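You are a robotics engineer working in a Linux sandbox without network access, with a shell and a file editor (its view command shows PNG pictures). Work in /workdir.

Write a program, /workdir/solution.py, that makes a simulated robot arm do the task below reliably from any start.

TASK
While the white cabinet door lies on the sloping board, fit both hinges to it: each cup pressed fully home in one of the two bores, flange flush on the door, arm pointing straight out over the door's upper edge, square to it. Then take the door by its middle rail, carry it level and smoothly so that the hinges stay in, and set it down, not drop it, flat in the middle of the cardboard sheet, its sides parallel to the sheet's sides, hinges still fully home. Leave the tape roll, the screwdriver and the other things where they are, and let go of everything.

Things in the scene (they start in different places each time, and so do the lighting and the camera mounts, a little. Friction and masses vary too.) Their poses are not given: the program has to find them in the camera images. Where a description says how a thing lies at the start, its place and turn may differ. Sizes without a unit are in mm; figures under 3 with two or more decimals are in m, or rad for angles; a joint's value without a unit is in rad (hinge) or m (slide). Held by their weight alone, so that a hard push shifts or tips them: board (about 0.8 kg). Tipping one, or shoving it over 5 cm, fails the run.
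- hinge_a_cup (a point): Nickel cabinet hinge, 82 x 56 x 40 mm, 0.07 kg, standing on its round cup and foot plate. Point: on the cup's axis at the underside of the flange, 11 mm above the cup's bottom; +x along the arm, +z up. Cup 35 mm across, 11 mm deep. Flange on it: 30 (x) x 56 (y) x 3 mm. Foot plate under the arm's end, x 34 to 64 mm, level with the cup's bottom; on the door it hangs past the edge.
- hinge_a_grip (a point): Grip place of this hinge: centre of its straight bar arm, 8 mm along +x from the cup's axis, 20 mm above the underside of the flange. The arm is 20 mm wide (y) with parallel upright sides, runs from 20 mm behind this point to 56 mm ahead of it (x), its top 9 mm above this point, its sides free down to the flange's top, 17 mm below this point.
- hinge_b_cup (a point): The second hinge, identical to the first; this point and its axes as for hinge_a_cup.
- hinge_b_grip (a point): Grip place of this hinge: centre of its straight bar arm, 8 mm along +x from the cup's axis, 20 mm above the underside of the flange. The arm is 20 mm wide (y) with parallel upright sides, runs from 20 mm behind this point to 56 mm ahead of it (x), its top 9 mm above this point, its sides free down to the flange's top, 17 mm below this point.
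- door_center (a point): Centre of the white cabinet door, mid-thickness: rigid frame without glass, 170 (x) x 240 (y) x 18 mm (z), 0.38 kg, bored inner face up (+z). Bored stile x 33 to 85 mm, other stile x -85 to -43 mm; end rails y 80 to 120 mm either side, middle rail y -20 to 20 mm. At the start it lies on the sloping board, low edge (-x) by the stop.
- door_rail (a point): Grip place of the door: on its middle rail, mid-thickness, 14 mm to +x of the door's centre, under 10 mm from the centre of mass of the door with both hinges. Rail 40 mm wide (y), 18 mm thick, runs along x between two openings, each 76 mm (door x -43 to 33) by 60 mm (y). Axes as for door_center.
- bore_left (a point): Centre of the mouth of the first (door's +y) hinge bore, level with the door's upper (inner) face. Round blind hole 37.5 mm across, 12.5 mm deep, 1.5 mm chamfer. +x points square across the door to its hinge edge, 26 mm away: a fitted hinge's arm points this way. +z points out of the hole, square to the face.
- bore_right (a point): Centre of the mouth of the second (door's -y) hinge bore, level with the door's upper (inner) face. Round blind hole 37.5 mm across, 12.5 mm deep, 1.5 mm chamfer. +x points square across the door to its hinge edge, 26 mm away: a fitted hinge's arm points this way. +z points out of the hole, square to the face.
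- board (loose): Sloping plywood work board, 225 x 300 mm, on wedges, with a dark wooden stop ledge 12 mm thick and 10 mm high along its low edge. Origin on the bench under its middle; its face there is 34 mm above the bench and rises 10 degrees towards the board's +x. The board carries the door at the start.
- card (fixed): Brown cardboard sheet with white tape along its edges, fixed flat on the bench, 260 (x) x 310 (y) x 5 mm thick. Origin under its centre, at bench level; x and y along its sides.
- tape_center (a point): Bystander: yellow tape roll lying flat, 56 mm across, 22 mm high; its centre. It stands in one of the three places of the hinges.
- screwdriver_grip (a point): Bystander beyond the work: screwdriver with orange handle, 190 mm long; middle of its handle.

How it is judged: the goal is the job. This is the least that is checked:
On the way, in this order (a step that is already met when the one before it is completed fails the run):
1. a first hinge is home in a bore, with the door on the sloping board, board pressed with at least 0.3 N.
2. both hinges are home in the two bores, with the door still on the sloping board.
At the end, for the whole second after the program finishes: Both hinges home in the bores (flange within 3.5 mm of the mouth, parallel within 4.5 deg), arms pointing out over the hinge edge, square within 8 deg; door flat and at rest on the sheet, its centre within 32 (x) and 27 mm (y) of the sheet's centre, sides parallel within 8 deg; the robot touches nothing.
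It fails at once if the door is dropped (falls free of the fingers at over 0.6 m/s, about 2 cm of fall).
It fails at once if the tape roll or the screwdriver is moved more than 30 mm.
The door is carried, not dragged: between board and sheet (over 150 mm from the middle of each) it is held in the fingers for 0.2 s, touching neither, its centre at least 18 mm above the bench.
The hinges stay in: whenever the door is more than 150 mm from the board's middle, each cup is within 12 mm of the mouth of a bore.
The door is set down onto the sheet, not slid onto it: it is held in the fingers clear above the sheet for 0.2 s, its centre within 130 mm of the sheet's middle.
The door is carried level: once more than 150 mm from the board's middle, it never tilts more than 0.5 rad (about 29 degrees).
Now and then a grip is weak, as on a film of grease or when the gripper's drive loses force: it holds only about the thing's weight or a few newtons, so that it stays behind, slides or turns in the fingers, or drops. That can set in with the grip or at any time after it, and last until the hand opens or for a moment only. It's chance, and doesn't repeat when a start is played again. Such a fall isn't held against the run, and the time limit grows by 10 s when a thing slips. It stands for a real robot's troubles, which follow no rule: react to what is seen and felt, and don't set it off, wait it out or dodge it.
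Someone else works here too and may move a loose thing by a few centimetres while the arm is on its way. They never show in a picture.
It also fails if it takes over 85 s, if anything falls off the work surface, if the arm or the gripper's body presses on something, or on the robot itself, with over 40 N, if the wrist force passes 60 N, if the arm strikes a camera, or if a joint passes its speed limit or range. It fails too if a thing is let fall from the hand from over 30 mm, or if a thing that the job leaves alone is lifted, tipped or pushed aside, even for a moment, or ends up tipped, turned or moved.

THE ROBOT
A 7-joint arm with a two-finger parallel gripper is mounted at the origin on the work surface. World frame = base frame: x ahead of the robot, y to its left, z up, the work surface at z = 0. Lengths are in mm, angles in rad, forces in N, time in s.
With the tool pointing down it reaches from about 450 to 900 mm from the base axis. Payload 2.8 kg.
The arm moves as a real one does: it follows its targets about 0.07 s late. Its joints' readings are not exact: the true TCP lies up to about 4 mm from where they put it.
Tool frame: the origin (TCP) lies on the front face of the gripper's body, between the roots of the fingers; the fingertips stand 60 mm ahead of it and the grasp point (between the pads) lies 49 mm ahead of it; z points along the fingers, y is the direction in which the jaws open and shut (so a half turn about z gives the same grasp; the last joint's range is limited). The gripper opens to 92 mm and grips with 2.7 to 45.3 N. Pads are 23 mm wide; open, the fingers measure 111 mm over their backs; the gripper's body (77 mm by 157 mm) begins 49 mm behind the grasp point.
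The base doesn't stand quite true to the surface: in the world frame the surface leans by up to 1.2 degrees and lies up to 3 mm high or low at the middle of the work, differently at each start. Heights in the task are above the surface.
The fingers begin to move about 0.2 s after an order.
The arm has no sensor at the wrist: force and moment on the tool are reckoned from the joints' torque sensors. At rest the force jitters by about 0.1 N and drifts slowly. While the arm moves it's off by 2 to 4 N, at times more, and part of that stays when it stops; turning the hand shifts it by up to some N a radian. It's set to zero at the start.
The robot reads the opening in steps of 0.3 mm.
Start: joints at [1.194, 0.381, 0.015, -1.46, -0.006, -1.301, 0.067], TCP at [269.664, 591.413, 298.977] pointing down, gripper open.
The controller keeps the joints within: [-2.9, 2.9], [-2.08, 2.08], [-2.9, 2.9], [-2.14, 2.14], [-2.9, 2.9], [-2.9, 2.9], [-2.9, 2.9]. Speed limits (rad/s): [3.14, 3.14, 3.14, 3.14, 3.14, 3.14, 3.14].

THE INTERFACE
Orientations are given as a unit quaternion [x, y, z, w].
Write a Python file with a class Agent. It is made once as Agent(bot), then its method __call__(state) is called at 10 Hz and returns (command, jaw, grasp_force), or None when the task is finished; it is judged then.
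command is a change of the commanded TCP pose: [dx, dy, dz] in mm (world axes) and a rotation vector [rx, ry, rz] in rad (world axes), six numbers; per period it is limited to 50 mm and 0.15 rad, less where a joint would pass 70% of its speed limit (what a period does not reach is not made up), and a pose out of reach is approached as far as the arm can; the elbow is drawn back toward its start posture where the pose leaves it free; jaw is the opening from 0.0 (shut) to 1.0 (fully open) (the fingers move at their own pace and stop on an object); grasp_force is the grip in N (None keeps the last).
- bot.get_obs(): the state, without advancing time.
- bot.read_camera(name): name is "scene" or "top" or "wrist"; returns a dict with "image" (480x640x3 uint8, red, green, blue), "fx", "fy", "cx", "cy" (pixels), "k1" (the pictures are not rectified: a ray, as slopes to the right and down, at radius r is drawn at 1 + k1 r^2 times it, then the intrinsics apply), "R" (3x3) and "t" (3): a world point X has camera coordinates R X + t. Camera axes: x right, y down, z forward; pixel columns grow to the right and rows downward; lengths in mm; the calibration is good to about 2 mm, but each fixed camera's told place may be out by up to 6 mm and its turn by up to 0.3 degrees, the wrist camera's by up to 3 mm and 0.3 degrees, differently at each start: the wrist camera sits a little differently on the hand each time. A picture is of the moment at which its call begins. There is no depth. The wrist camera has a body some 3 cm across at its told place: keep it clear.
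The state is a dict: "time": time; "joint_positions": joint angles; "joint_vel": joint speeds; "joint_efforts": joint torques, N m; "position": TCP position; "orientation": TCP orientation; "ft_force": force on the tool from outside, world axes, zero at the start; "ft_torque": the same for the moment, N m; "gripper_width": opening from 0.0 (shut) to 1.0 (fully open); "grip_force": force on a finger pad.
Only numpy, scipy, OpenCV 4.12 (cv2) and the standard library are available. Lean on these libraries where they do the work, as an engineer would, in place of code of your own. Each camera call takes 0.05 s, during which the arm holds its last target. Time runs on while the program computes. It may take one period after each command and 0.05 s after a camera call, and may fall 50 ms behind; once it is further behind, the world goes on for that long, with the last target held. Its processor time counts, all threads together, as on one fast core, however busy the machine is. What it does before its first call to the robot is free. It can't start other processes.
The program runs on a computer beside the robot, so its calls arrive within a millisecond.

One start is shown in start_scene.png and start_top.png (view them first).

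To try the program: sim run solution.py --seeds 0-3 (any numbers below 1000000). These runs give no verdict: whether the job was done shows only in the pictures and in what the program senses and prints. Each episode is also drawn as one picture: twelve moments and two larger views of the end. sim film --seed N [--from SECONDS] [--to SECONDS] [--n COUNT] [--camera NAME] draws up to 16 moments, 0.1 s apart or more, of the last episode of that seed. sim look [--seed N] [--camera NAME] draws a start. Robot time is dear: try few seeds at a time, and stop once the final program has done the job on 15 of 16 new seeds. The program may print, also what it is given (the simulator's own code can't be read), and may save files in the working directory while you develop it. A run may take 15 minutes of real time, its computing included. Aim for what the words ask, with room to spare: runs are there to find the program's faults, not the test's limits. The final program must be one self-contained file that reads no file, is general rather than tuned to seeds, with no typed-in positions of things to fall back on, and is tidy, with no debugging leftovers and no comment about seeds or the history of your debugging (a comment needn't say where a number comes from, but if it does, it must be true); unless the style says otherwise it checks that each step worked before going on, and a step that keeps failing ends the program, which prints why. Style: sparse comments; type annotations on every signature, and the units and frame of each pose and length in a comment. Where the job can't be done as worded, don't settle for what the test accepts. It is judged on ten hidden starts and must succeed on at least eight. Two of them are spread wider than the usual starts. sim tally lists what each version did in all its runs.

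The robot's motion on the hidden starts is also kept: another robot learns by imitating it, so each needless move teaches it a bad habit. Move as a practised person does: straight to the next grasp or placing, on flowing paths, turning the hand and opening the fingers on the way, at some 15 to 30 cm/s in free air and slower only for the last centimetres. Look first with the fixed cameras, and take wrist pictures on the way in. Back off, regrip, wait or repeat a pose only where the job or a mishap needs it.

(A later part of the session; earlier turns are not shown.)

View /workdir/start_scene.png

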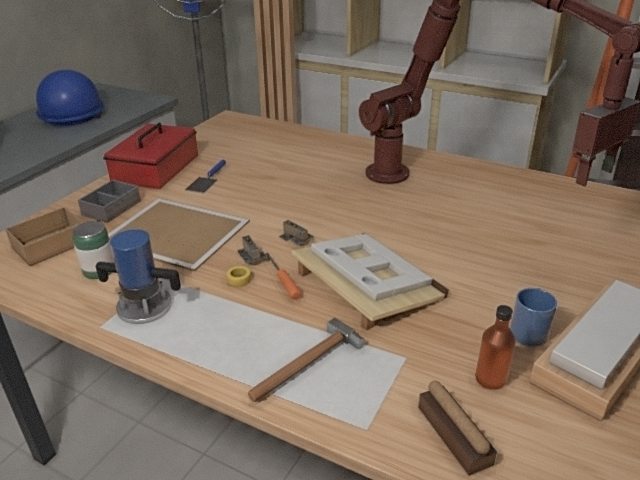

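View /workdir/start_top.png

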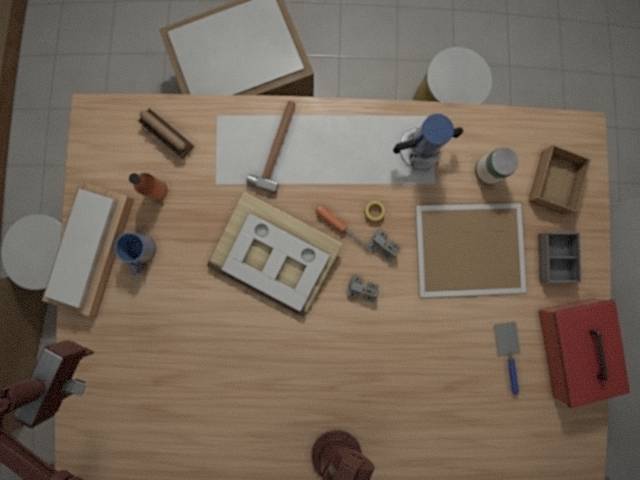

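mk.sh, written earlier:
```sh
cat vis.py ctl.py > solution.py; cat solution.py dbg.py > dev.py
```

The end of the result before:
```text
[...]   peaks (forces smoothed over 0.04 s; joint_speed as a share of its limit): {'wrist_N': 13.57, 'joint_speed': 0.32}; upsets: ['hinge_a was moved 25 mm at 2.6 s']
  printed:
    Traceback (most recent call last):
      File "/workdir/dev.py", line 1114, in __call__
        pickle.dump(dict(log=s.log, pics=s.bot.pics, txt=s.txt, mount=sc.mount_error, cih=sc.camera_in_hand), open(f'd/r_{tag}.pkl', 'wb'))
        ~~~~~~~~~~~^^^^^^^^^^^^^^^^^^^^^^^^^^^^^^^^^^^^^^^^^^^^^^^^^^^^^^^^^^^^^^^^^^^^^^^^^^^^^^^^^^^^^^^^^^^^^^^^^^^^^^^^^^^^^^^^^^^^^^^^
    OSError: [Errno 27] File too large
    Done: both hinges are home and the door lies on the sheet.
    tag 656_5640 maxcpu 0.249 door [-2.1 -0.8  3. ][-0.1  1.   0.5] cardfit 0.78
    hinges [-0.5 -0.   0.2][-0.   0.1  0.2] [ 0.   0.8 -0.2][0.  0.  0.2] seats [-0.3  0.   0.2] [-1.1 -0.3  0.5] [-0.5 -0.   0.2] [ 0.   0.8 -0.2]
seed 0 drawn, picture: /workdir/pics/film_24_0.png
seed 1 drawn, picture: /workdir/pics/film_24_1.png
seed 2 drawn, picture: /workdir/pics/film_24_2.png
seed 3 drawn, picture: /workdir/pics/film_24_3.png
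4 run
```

```bash
cd /workdir; ls -la d/r_*; python3 - <<'E'
s=open('dbg.py').read()
s=s.replace("            pickle.dump(dict(","""            os.makedirs(f'd/i_{tag}', exist_ok=True)
            for i, p in enumerate(s.bot.pics): np.save(f'd/i_{tag}/{i}.npy', p.pop('image'))
            pickle.dump(dict(""")
open('dbg.py','w').write(s)
open('dv.py','a').write('''
def load(tag):
    d=pickle.load(open(f'd/r_{tag}.pkl','rb'))
    for i,p in enumerate(d['pics']): p['image']=np.load(f'd/i_{tag}/{i}.npy')
    return d
''')
s=open('show.py').read().replace("pickle.load(open(f'd/r_{sys.argv[1]}.pkl','rb'))","load(sys.argv[1])");open('show.py','w').write(s)
E
rm d/r_*; sh mk.sh; sim run dev.py --seeds 0; cat d/r_*.txt | grep -v "door False"
```

View /workdir/pics/film_24_2.png

```text
-rw-r--r-- 1 agent agent 67108864 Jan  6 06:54 d/r_445_5869.pkl
-rw-r--r-- 1 agent agent 67108864 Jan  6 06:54 d/r_570_5839.pkl
-rw-r--r-- 1 agent agent 67108864 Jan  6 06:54 d/r_656_5640.pkl
-rw-r--r-- 1 agent agent 67108864 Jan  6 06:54 d/r_790_5790.pkl
seed 0: ran (36.73 s, 1.57 s of it while the program computed)
  peaks (forces smoothed over 0.04 s; joint_speed as a share of its limit): {'wrist_N': 7.87, 'joint_speed': 0.59}
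  printed:
    Done: both hinges are home and the door lies on the sheet.
    tag 570_5839 maxcpu 0.374 door [-4.1  1.1  0.7][0.5 2.1 0.9] cardfit 0.0
    hinges [-0.2  0.9  0.7][0.  0.1 0.1] [0.1 1.  0.2][-0.  -0.   0.1] seats [-0.7  0.2  0.4] [-0.   0.2 -0.2] [-0.2  0.9  0.7] [0.1 1.  0.2]
seed 0 drawn, picture: /workdir/pics/film_25_0.png
1 run
  0.47 pick_hinge
  2.58  pic 2 door True [486.29 199.44  43.48] [ -0.02 -10.84  -3.28] 0.99 425
  2.58  pic 2 hinge False [ 569.86 -164.01   12.03] [  0.55  -0.85 174.27] 0.0 0
  3.62  pic 3 hinge True [ 562.79 -166.75   11.79] [  0.2   -0.15 174.86] 0.97 221
  3.88  pic 4 hinge True [ 562.7  -166.75   11.63] [  0.28  -0.09 174.8 ] 0.97 233
  4.12  pic 5 hinge True [ 562.56 -166.77   11.58] [  0.28  -0.03 174.69] 0.96 240
  4.38  pic 6 hinge True [ 562.49 -166.73   11.53] [  0.31   0.02 174.68] 0.97 251
  4.62  pic 7 hinge True [ 562.48 -166.67   11.63] [  0.36   0.09 174.62] 0.94 248
  5.38 insert_hinge
  5.67  pic 8 heldH True [ -9.25   0.   -18.23] [ 0.2   0.22 -0.08] 0.92 194
  6.22  pic 9 heldH True [ -9.25  -0.01 -18.05] [ 0.24  0.2  -0.05] 0.87 194
  6.78  pic 10 heldH True [ -9.25  -0.05 -17.99] [ 0.28  0.18 -0.02] 0.83 195
  7.33  pic 11 heldH True [ -9.3   -0.1  -18.02] [ 0.28  0.09 -0.  ] 0.91 195
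  7.33  pic 11 door True [485.92 199.42  43.59] [ -0.03 -10.78  -3.3 ] 0.8 104
  7.88  pic 12 heldH True [ -9.42  -0.09 -18.18] [0.25 0.13 0.02] 0.9 195
  7.88  pic 12 door True [485.74 199.61  43.73] [ -0.03 -10.8   -3.31] 0.84 83
  8.32  pic 13 heldH True [ -9.42  -0.09 -18.13] [0.2  0.12 0.03] 0.86 195
  8.32  pic 13 door True [485.63 199.28  43.84] [ -0.08 -10.78  -3.34] 0.72 214
  8.57  pic 14 heldH True [ -9.45  -0.1  -18.17] [0.15 0.1  0.04] 0.87 195
  8.57  pic 14 door True [485.65 199.28  43.6 ] [ -0.05 -10.75  -3.39] 0.63 211
  8.82  pic 15 heldH True [ -9.47  -0.1  -18.23] [0.09 0.14 0.05] 0.89 195
  9.07  pic 16 heldH True [ -9.53  -0.11 -18.3 ] [0.06 0.17 0.05] 0.9 195
  9.93  pic 17 heldH True [ -9.51  -0.12 -18.34] [0.05 0.15 0.04] 0.91 195
  9.93  pic 17 door True [486.45 198.73  43.84] [ -0.08 -10.73  -3.45] 0.57 139
 10.28 pick_hinge
 11.97  pic 18 hinge True [ 620.22 -165.52   11.15] [ 0.42  0.24 94.21] 0.91 202
 12.20  pic 19 hinge True [ 620.3  -165.6    10.91] [ 0.4   0.32 94.16] 0.91 235
 12.45  pic 20 hinge True [ 620.51 -165.35   11.06] [ 0.4   0.36 94.05] 0.92 252
 12.70  pic 21 hinge True [ 620.8  -165.29   11.22] [ 0.4   0.33 94.13] 0.92 231
 13.35 insert_hinge
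 13.65  pic 22 heldH True [ -7.85  -0.05 -19.13] [-0.   -0.02  0.35] 0.85 198
 14.20  pic 23 heldH True [ -7.89  -0.05 -19.02] [0.04 0.02 0.35] 0.92 195
 14.75  pic 24 heldH True [ -7.95  -0.08 -18.78] [0.08 0.07 0.37] 0.87 196
 14.75  pic 24 door True [486.52 198.04  47.8 ] [  0.09 -10.35  -3.39] 0.81 175
 15.00  pic 25 heldH True [ -7.92  -0.09 -18.57] [0.09 0.03 0.35] 0.89 196
 15.00  pic 25 door True [486.1  198.3   47.79] [  0.12 -10.24  -3.34] 0.61 174
 15.25  pic 26 heldH True [ -7.88  -0.09 -18.47] [ 0.1  -0.04  0.34] 0.87 197
 15.25  pic 26 door True [485.51 197.36  47.02] [  0.04 -10.03  -3.24] 0.88 131
 15.50  pic 27 heldH True [ -7.91  -0.07 -18.43] [ 0.11 -0.03  0.34] 0.85 196
 15.50  pic 27 door True [484.75 198.63  45.35] [-0.14 -9.22 -3.  ] 0.84 158
 15.75  pic 28 heldH True [ -7.9   -0.08 -18.41] [ 0.13 -0.04  0.31] 0.89 196
 15.75  pic 28 door True [484.96 198.68  45.56] [-0.09 -9.18 -2.95] 0.87 128
 16.80  pic 29 heldH True [ -7.86  -0.06 -18.4 ] [ 0.15 -0.09  0.3 ] 0.88 196
 16.80  pic 29 door True [485.13 198.68  45.79] [-0.05 -9.17 -2.94] 0.87 107
 17.15 pick_door
 17.35  pic 30 door True [485.17 198.81  45.89] [-0.02 -9.18 -3.01] 0.9 111
 17.60  pic 31 door True [485.   198.94  46.  ] [-0.04 -9.16 -3.02] 0.76 156
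 17.85  pic 32 door True [484.82 198.58  44.94] [-0.02 -9.09 -3.01] 0.8 254
 17.85  pic 32 hinge True [544.18 266.42  63.91] [-0.03 -9.31 -2.72] 0.91 197
 17.85  pic 32 hinge True [536.06 126.19  62.48] [ 0.03 -9.5  -2.94] 0.89 252
 18.10  pic 33 door True [484.9  198.73  43.79] [ 0.1  -9.88 -3.05] 0.74 282
 18.10  pic 33 hinge True [544.64 266.39  63.55] [  0.18 -10.12  -3.11] 0.96 207
 18.10  pic 33 hinge True [536.42 126.17  62.11] [  0.08 -10.28  -3.07] 0.89 231
 18.35  pic 34 door True [485.26 198.59  43.74] [  0.09 -10.2   -3.15] 0.73 254
 18.35  pic 34 hinge True [544.9  266.32  63.65] [  0.28 -10.45  -3.37] 0.96 197
 18.35  pic 34 hinge True [536.63 126.1   62.05] [ -0.02 -10.52  -3.12] 0.92 213
 19.10 place_door
 19.40  pic 35 heldD True [-16.35  -0.44  -5.52] [ 0.09 -0.25  0.01] 0.78 435
 19.40  pic 35 card False [ 613.56 -368.02   -0.27] [  0.55  -0.85 -11.61] 0.0 0
 19.95  pic 36 heldD True [-16.34  -0.57  -5.46] [ 0.14 -0.18 -0.07] 0.73 436
 19.95  pic 36 card False [ 613.56 -368.02   -0.27] [  0.55  -0.85 -11.61] 0.0 0
 20.50  pic 37 heldD True [-16.43  -0.51  -5.5 ] [0.12 0.05 0.03] 0.75 438
 20.50  pic 37 card False [ 613.56 -368.02   -0.27] [  0.55  -0.85 -11.61] 0.0 0
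 21.05  pic 38 heldD True [-16.39  -0.42  -5.66] [ 0.11 -0.18  0.12] 0.75 439
 21.05  pic 38 card False [ 613.56 -368.02   -0.27] [  0.55  -0.85 -11.61] 0.0 0
 21.60  pic 39 heldD True [-16.3   -0.39  -5.75] [ 0.11 -0.37  0.06] 0.75 438
 21.60  pic 39 card False [ 613.56 -368.02   -0.27] [  0.55  -0.85 -11.61] 0.0 0
 22.15  pic 40 heldD True [-16.24  -0.97  -5.68] [ 0.75 -0.67 -0.2 ] 0.6 437
 22.15  pic 40 card False [ 613.56 -368.02   -0.27] [  0.55  -0.85 -11.61] 0.0 0
 22.46  pic 41 heldD False [-16.24  -0.97  -5.68] [ 0.75 -0.67 -0.2 ] 0.6 437
 22.46  pic 41 card False [ 613.56 -368.02   -0.27] [  0.55  -0.85 -11.61] 0.0 0
 22.70  pic 42 heldD False [-16.24  -0.97  -5.68] [ 0.75 -0.67 -0.2 ] 0.6 437
 22.70  pic 42 card False [ 613.56 -368.02   -0.27] [  0.55  -0.85 -11.61] 0.0 0
 22.98  pic 43 heldD False [-16.24  -0.97  -5.68] [ 0.75 -0.67 -0.2 ] 0.6 437
 22.98  pic 43 card False [ 613.56 -368.02   -0.27] [  0.55  -0.85 -11.61] 0.0 0
 23.25  pic 44 heldD False [-16.24  -0.97  -5.68] [ 0.75 -0.67 -0.2 ] 0.6 437
 23.25  pic 44 card False [ 613.56 -368.02   -0.27] [  0.55  -0.85 -11.61] 0.0 0
 23.52  pic 45 heldD False [-16.24  -0.97  -5.68] [ 0.75 -0.67 -0.2 ] 0.6 437
 23.52  pic 45 card False [ 613.56 -368.02   -0.27] [  0.55  -0.85 -11.61] 0.0 0
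 23.75  pic 46 heldD False [-16.24  -0.97  -5.68] [ 0.75 -0.67 -0.2 ] 0.6 437
 23.75  pic 46 card False [ 613.56 -368.02   -0.27] [  0.55  -0.85 -11.61] 0.0 0
 23.98  pic 47 heldD False [-16.24  -0.97  -5.68] [ 0.75 -0.67 -0.2 ] 0.6 437
 23.98  pic 47 card False [ 613.56 -368.02   -0.27] [  0.55  -0.85 -11.61] 0.0 0
 24.21  pic 48 heldD False [-16.24  -0.97  -5.68] [ 0.75 -0.67 -0.2 ] 0.6 437
 24.21  pic 48 card False [ 613.56 -368.02   -0.27] [  0.55  -0.85 -11.61] 0.0 0
 25.95  pic 49 door True [ 613.13 -367.67   12.25] [  0.98   0.03 -11.46] 0.9 300
 25.95  pic 49 hinge True [ 685.24 -308.61   21.92] [ 1.96 -0.58  2.31] 0.72 212
 25.95  pic 49 hinge True [ 657.06 -447.35   19.98] [0.78 0.22 3.85] 0.93 219
 25.95 pick_hinge
 26.38  pic 50 hinge True [ 685.04 -309.72   22.42] [ 1.56 -0.13  3.52] 0.9 214
 26.62  pic 51 hinge True [ 684.96 -309.66   22.48] [ 1.46 -0.07  3.67] 0.9 218
 26.88  pic 52 hinge True [ 684.99 -309.67   22.3 ] [1.36 0.01 3.73] 0.87 231
 27.12  pic 53 hinge True [ 685.08 -310.06   22.3 ] [1.28 0.18 3.86] 0.91 250
 27.38  pic 54 hinge True [ 685.22 -310.37   22.23] [1.19 0.3  3.97] 0.92 242
 28.12 insert_hinge
 28.43  pic 55 heldH True [ -8.44  -0.09 -20.25] [0.17 0.31 0.16] 0.89 196
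 28.43  pic 55 door True [ 613.11 -367.29   12.31] [  0.98   0.01 -11.41] 0.76 93
 28.68  pic 56 heldH True [ -8.41  -0.13 -20.18] [0.14 0.3  0.17] 0.87 197
 28.68  pic 56 door True [ 612.96 -367.19   12.11] [  0.99   0.03 -11.32] 0.62 123
 28.93  pic 57 heldH True [ -8.4   -0.15 -20.19] [0.12 0.28 0.16] 0.87 197
 28.93  pic 57 door True [ 612.92 -367.25   12.18] [  0.99   0.07 -11.22] 0.57 141
 29.18  pic 58 heldH True [ -8.38  -0.15 -20.18] [0.09 0.24 0.14] 0.91 197
 29.18  pic 58 door True [ 612.33 -367.61   12.84] [  0.86   0.65 -10.59] 0.76 132
 29.43  pic 59 heldH True [ -8.41  -0.15 -20.2 ] [0.07 0.27 0.14] 0.9 197
 29.43  pic 59 door True [ 612.45 -367.78   13.41] [  0.82   1.05 -10.51] 0.75 125
 30.38  pic 60 heldH True [ -8.39  -0.14 -20.2 ] [0.07 0.23 0.12] 0.89 196
 30.38  pic 60 door True [ 612.66 -367.96   13.67] [  0.78   1.22 -10.42] 0.81 113
 30.73 pick_hinge
 31.32  pic 61 hinge True [ 657.08 -446.48   19.71] [0.71 0.38 4.45] 0.88 218
 31.57  pic 62 hinge True [ 657.   -446.46   19.77] [0.76 0.38 4.69] 0.93 231
 31.82  pic 63 hinge True [ 657.01 -446.54   20.1 ] [0.82 0.41 4.82] 0.92 254
 32.08  pic 64 hinge True [ 657.13 -446.81   20.29] [0.89 0.45 4.94] 0.95 238
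 32.73 insert_hinge
 33.02  pic 65 heldH True [ -9.35  -0.2  -19.67] [0.09 0.03 0.28] 0.86 195
 33.27  pic 66 heldH True [ -9.33  -0.2  -19.63] [0.09 0.05 0.26] 0.85 195
 33.27  pic 66 door True [ 609.27 -366.19   14.36] [  1.39   1.04 -10.62] 0.77 196
 33.52  pic 67 heldH True [ -9.34  -0.2  -19.64] [0.1  0.04 0.24] 0.84 195
 33.52  pic 67 door True [ 609.29 -366.14   14.21] [  1.45   0.97 -10.67] 0.81 177
 33.77  pic 68 heldH True [ -9.34  -0.19 -19.64] [0.11 0.02 0.22] 0.88 194
 33.77  pic 68 door True [ 609.26 -366.06   14.14] [  1.46   1.05 -10.69] 0.83 142
 34.02  pic 69 heldH True [ -9.37  -0.17 -19.68] [0.11 0.04 0.19] 0.9 194
 34.02  pic 69 door True [ 609.38 -366.13   14.25] [  1.47   1.1  -10.71] 0.79 130
 34.98  pic 70 heldH True [ -9.36  -0.15 -19.73] [ 0.1  -0.01  0.15] 0.91 194
 34.98  pic 70 door True [ 609.56 -366.25   14.34] [  1.48   1.14 -10.72] 0.87 112
```

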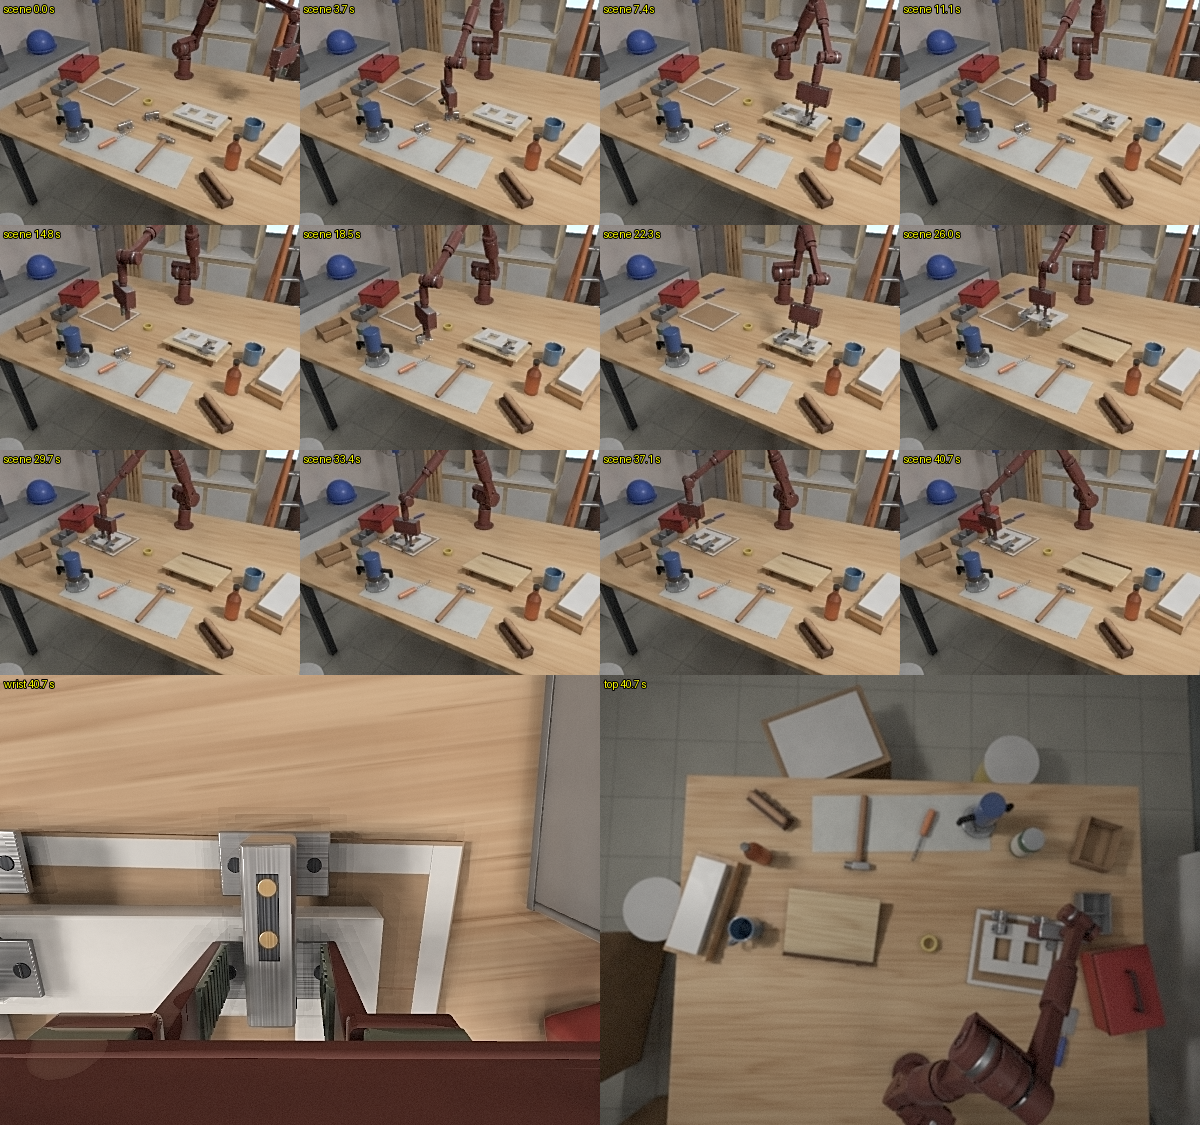

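```bash
cd /workdir; python3 show.py 570_5839 log 19 25; python3 show.py 570_5839 14 15 24 27 39 40 41 44; sim film --seed 2 --from 12.2 --to 13.7 --n 12 --camera wrist
```

View /workdir/v.png

```text
19.00 [500.3  197.83  51.74] [ 0.78 -0.18 -0.07] -0.05 F [ 5.7  -6.45  0.99] w48.0 g0.0 q [-0.13 -2.04  0.6 ] 0.000
19.10 [500.35 197.7   51.78] [ 0.18 -0.06  2.93] -0.05 F [ 6.12 -5.87  0.87] w40.0 g45.0 q [-0.13 -2.04  0.6 ] 0.001
19.20 [500.15 197.51  51.77] [-0.84  0.12  9.75] -0.05 F [ 6.87 -4.7  -1.82] w40.0 g45.0 q [-0.13 -2.04  0.6 ] 0.001
19.30 [498.68 195.42  54.3 ] [-1.11  2.2  16.92] -0.05 F [ 5.9  -4.76 -6.18] w40.0 g45.0 q [-0.13 -2.04  0.59] 0.002
19.40 [496.91 192.9   61.77] [-0.14  2.89 16.26] -0.06 F [ 7.33 -6.08 -5.63] w40.0 g45.0 q [-0.13 -2.04  0.59] 0.020
19.55 [494.31 196.65  72.08] [ 3.28 -8.19 11.04] -0.06 F [ 4.26 -2.74 -5.47] w40.0 g45.0 q [-0.13 -2.03  0.6 ] 0.000
19.65 [495.66 195.39  80.03] [  4.14 -19.23   6.92] -0.06 F [ 4.58 -3.38 -3.54] w40.0 g45.0 q [-0.13 -2.03  0.59] 0.000
19.75 [497.87 187.18  85.37] [  5.34 -27.52   4.35] -0.07 F [ 4.61 -3.54 -5.14] w40.0 g45.0 q [-0.14 -2.03  0.57] 0.000
19.85 [500.85 172.73  88.79] [  6.85 -33.43   2.76] -0.07 F [ 4.62 -4.6  -4.79] w40.0 g45.0 q [-0.14 -2.03  0.53] 0.001
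19.95 [504.82 154.63  91.23] [  7.77 -36.72   1.26] -0.08 F [ 4.14 -4.6  -4.88] w40.0 g45.0 q [-0.15 -2.02  0.49] 0.019
20.10 [510.23 129.67  92.78] [  7.36 -33.17   0.02] -0.08 F [ 4.39 -3.45 -5.4 ] w40.0 g45.0 q [-0.16 -2.02  0.44] 0.000
20.20 [514.56 113.01  94.21] [  8.1  -37.89  -1.43] -0.09 F [ 4.96 -4.24 -5.19] w40.0 g45.0 q [-0.16 -2.01  0.38] 0.000
20.30 [519.72  91.7   95.18] [  8.01 -37.97  -2.45] -0.09 F [ 5.01 -3.98 -3.7 ] w40.0 g45.0 q [-0.17 -2.01  0.33] 0.000
20.40 [524.73  70.43  95.26] [  8.07 -38.09  -2.57] -0.1 F [ 5.04 -4.86 -4.31] w40.0 g45.0 q [-0.18 -2.    0.28] 0.000
20.50 [529.83  48.98  95.25] [  8.04 -38.05  -2.58] -0.1 F [ 4.9  -4.83 -5.  ] w40.0 g45.0 q [-0.18 -1.99  0.23] 0.013
20.65 [534.95  23.5   94.84] [  7.99 -33.98  -2.2 ] -0.11 F [ 5.55 -3.5  -5.6 ] w40.0 g45.0 q [-0.19 -1.97  0.18] 0.001
20.75 [540.13   6.86  94.33] [  7.88 -38.73  -1.72] -0.11 F [ 4.44 -5.09 -4.22] w40.0 g45.0 q [-0.19 -1.96  0.13] 0.000
20.85 [544.94 -14.42  94.01] [  8.14 -38.85  -1.44] -0.12 F [ 5.01 -4.71 -4.77] w40.0 g45.0 q [-0.19 -1.94  0.08] 0.000
20.95 [550.04 -35.74  93.93] [  8.11 -38.92  -1.4 ] -0.12 F [ 5.59 -4.65 -4.68] w40.0 g45.0 q [-0.2  -1.92  0.04] 0.000
21.05 [555.19 -57.16  93.91] [  8.01 -38.93  -1.38] -0.13 F [ 3.81 -5.38 -5.22] w40.0 g45.0 q [-0.2 -1.9 -0. ] 0.013
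21.20 [559.67 -82.08  93.48] [  8.59 -35.42  -0.97] -0.14 F [ 4.12 -4.61 -5.39] w40.0 g45.0 q [-0.2  -1.87 -0.04] 0.001
21.30 [ 565.33 -101.28   93.35] [  7.99 -37.62  -0.88] -0.14 F [ 3.45 -4.95 -5.56] w40.0 g45.0 q [-0.2  -1.85 -0.08] 0.000
21.40 [ 569.94 -123.27   93.24] [  8.45 -37.03  -0.8 ] -0.15 F [ 6.03 -4.51 -5.81] w40.0 g45.0 q [-0.19 -1.82 -0.11] 0.000
21.50 [ 575.01 -144.29   93.16] [  8.45 -37.41  -0.75] -0.15 F [ 6.18 -4.99 -5.56] w40.0 g45.0 q [-0.19 -1.79 -0.14] 0.001
21.60 [ 580.07 -165.77   93.16] [  8.43 -37.33  -0.77] -0.16 F [ 5.17 -5.55 -5.36] w40.0 g45.0 q [-0.19 -1.76 -0.17] 0.024
21.75 [ 584.19 -189.76   92.98] [  9.36 -34.73  -0.62] -0.16 F [ 4.51 -0.91 -5.47] w40.0 g45.0 q [-0.18 -1.73 -0.2 ] 0.000
21.85 [ 591.   -206.41   92.36] [  7.6  -39.48  -0.03] -0.17 F [ 6.34 -5.6  -5.1 ] w40.0 g45.0 q [-0.17 -1.69 -0.22] 0.000
21.95 [ 595.82 -228.07   92.34] [  7.85 -39.23  -0.05] -0.17 F [ 4.33 -5.12 -7.07] w40.0 g45.0 q [-0.17 -1.66 -0.24] 0.001
22.05 [ 600.86 -249.59   92.27] [  7.88 -39.08  -0.79] -0.18 F [ 4.3  -5.18 -4.73] w40.0 g45.0 q [-0.16 -1.62 -0.26] 0.000
22.15 [ 606.02 -270.99   91.9 ] [  7.84 -38.56  -2.95] -0.18 F [ 5.24 -4.91 -5.17] w40.0 g45.0 q [-0.15 -1.58 -0.28] 0.215
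22.46 [ 614.08 -288.97   89.86] [  4.8  -41.22  -5.85] -0.18 F [ 6.1  -1.04 -5.38] w40.0 g45.0 q [-0.14 -1.53 -0.3 ] 0.147
22.70 [ 618.42 -316.71   86.15] [  4.75 -30.97  -9.89] -0.19 F [ 7.33 -0.38 -6.52] w40.0 g45.0 q [-0.13 -1.49 -0.31] 0.176
22.98 [ 623.93 -341.07   80.1 ] [  2.32 -18.88 -13.83] -0.19 F [ 6.72 -1.47 -4.3 ] w40.0 g45.0 q [-0.12 -1.44 -0.33] 0.179
23.25 [ 626.9  -361.49   71.27] [  1.3   -5.89 -16.89] -0.2 F [ 6.19 -2.97 -4.39] w40.0 g45.0 q [-0.12 -1.4  -0.34] 0.183
23.52 [ 628.13 -375.54   59.78] [  0.88   5.41 -16.  ] -0.2 F [ 5.08 -6.44 -3.17] w40.0 g45.0 q [-0.11 -1.38 -0.33] 0.179
23.75 [ 628.82 -381.92   46.92] [  0.41  11.35 -10.71] -0.2 F [ 4.43 -5.72 -4.31] w40.0 g45.0 q [-0.1  -1.38 -0.34] 0.222
23.98 [ 631.   -381.5    37.23] [-1.7  10.98 -6.19] -0.2 F [ 4.11 -6.8  -5.1 ] w40.0 g45.0 q [-0.1  -1.38 -0.33] 0.228
24.21 [ 630.96 -376.9    28.95] [-1.62  6.41 -1.44] -0.2 F [ 5.77 -6.71 -4.7 ] w40.0 g45.0 q [-0.09 -1.39 -0.33] 0.239
24.45 [ 629.62 -374.23   23.94] [-0.25  3.76  1.15] -0.2 F [ 4.57 -7.44 -5.21] w40.0 g45.0 q [-0.08 -1.4  -0.32] 0.000
24.55 [ 630.01 -373.21   21.58] [-0.61  2.76  1.89] -0.2 F [ 5.06 -4.85 -5.62] w40.0 g45.0 q [-0.08 -1.41 -0.32] 0.000
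24.65 [ 628.73 -371.72   20.29] [0.68 1.28 2.13] -0.2 F [ 4.78 -6.51 -3.48] w40.0 g45.0 q [-0.07 -1.41 -0.31] 0.000
24.75 [ 628.08 -371.2    19.55] [1.34 0.76 1.87] -0.2 F [ 3.62 -5.95 -2.73] w40.0 g45.0 q [-0.07 -1.41 -0.31] 0.000
24.85 [ 628.48 -371.04   19.57] [0.94 0.59 0.85] -0.2 F [ 4.32 -6.22 -2.46] w40.0 g45.0 q [-0.07 -1.41 -0.31] 0.000
24.95 [ 628.74 -371.01   19.43] [ 0.67  0.56 -0.01] -0.2 F [ 3.94 -5.8  -1.17] w40.0 g45.0 q [-0.06 -1.41 -0.31] 0.000
picture: /workdir/pics/part_0_2.png
```

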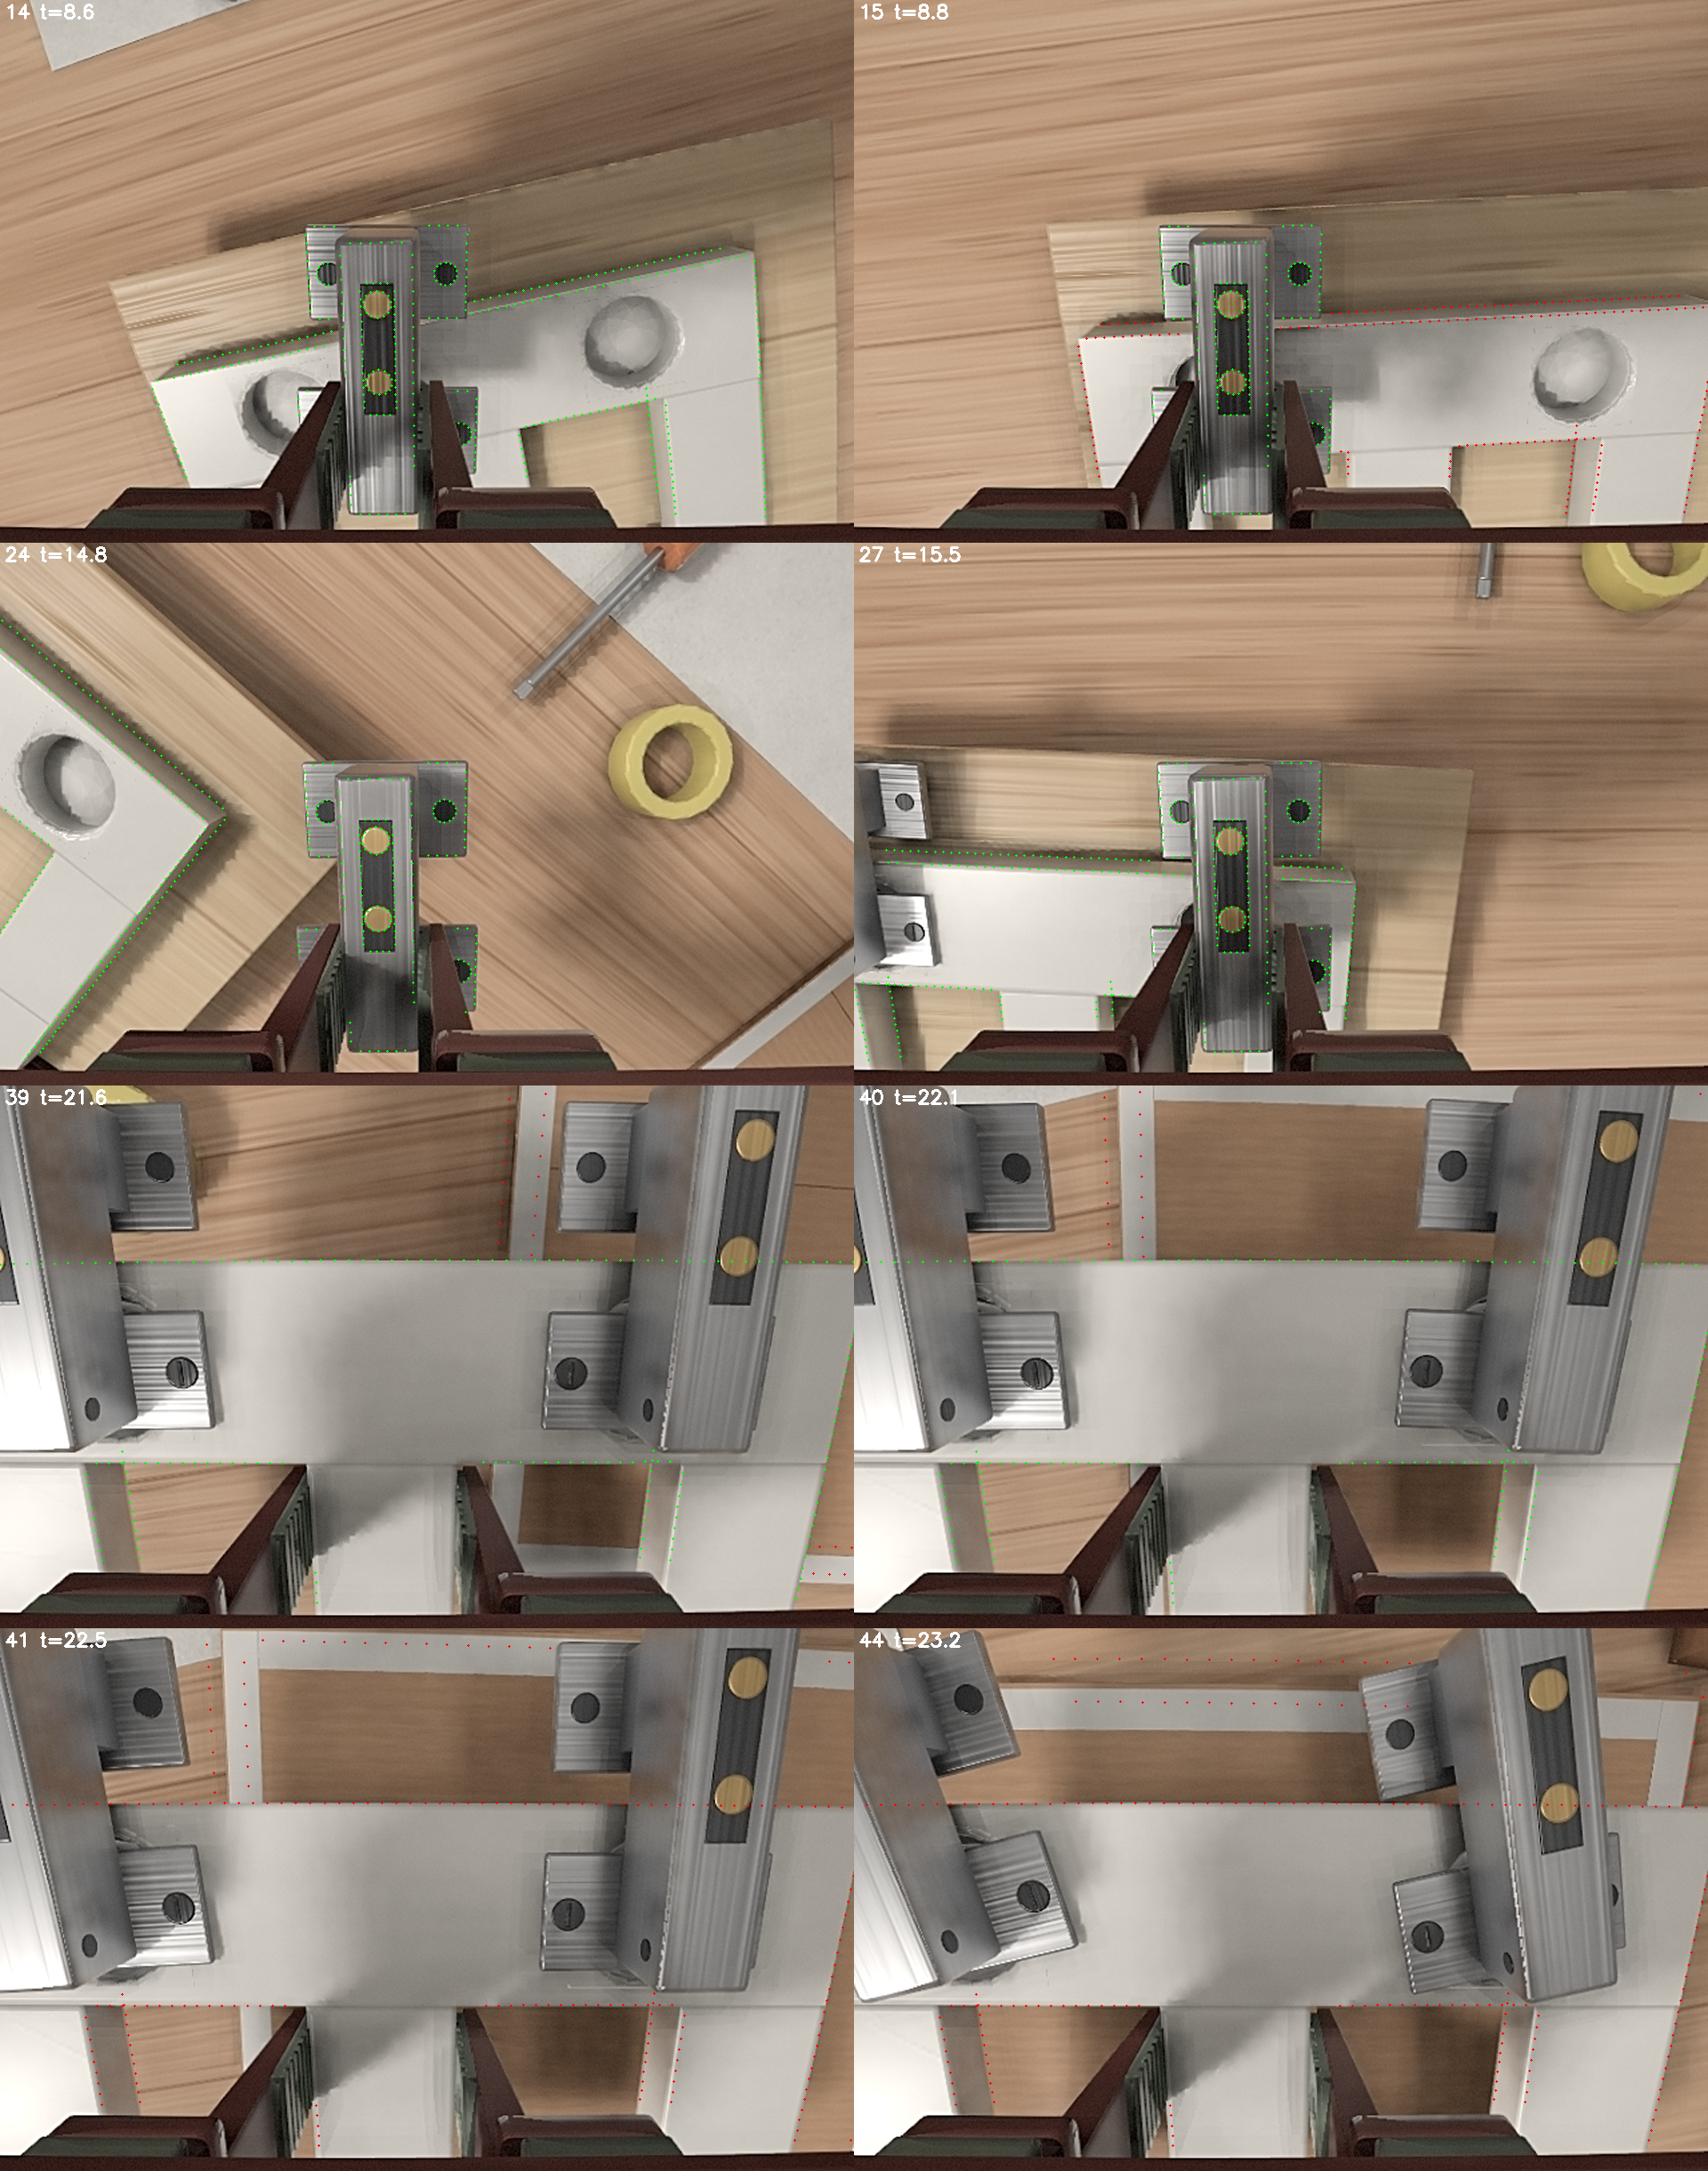

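View /workdir/pics/part_0_2.png

```bash
cd /workdir; cat > c.py <<'E'
from dv import *
ims=[];d=load('570_5839');T0=d['pics'][13]['ev'][1][2]
for i in(14,15,17,24,27,34):
    c=d['pics'][i]
    n,ok,T,sup,cnt,hid=[e for e in c['ev'] if e[0]=='door'][0]
    v=View(c,View(c).camera@d['mount']);v.hidden=np.unpackbits(hid).reshape(480,640)
    e=refine(v,DOOR,Estimate(T0,spread((1,1,1),(.1,.1,.2))),(5,3,2));E=in_sight(v,DOOR,e.pose);o,con,nr=edge_offsets(v,E,e.pose,3);print(twist(inv(T0)@e.pose)[:3],e.support)
    im=cv2.resize(v.image[150:400,:,::-1],None,fx=2,fy=2,interpolation=cv2.INTER_CUBIC)
    for u,a,b,n in zip(v.project(e.pose,E[:,:3]),o,con,nr):
        p=((u+.5)*2-.5-[0,300]);col=(255,0,0) if b<.04 else (0,200,0) if abs(a)<1.2 else (0,0,255)
        cv2.line(im,tuple(np.rint(p).astype(int)),tuple(np.rint(p+n*a*6*(b>.04)).astype(int)),col,1);cv2.circle(im,tuple(np.rint(p).astype(int)),1,col,-1)
    ims.append(im)
cv2.imwrite('v2.png',np.vstack([np.hstack(ims[i:i+2]) for i in(0,2,4)]))
E
python3 c.py
```

View /workdir/v2.png

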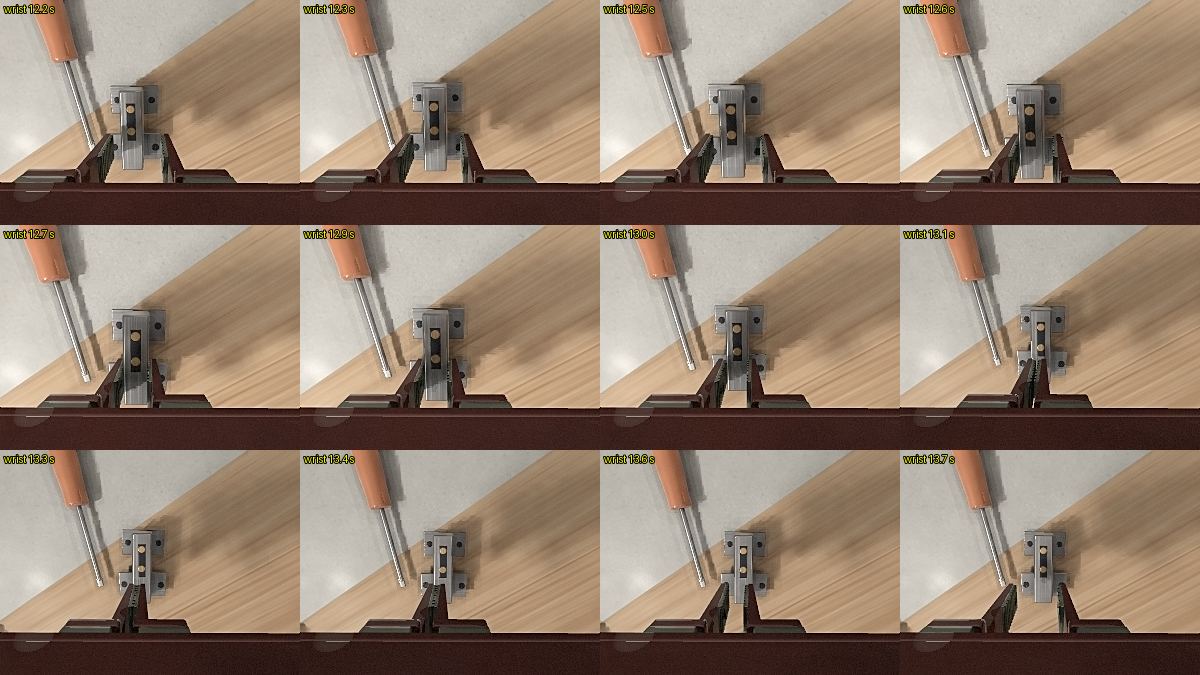

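```text
[-0.02  0.02 -0.27] 0.6377192982456141
[ 0.48 -0.31 -1.06] 0.5322976287816843
[ 1.51 -1.06  1.02] 0.7366946778711484
[ 0.61 -0.47  1.02] 0.5660377358490566
[-0.26 -0.47  0.27] 0.7644859813084112
[-0.25 -0.61 -0.43] 0.8294668294668296
```

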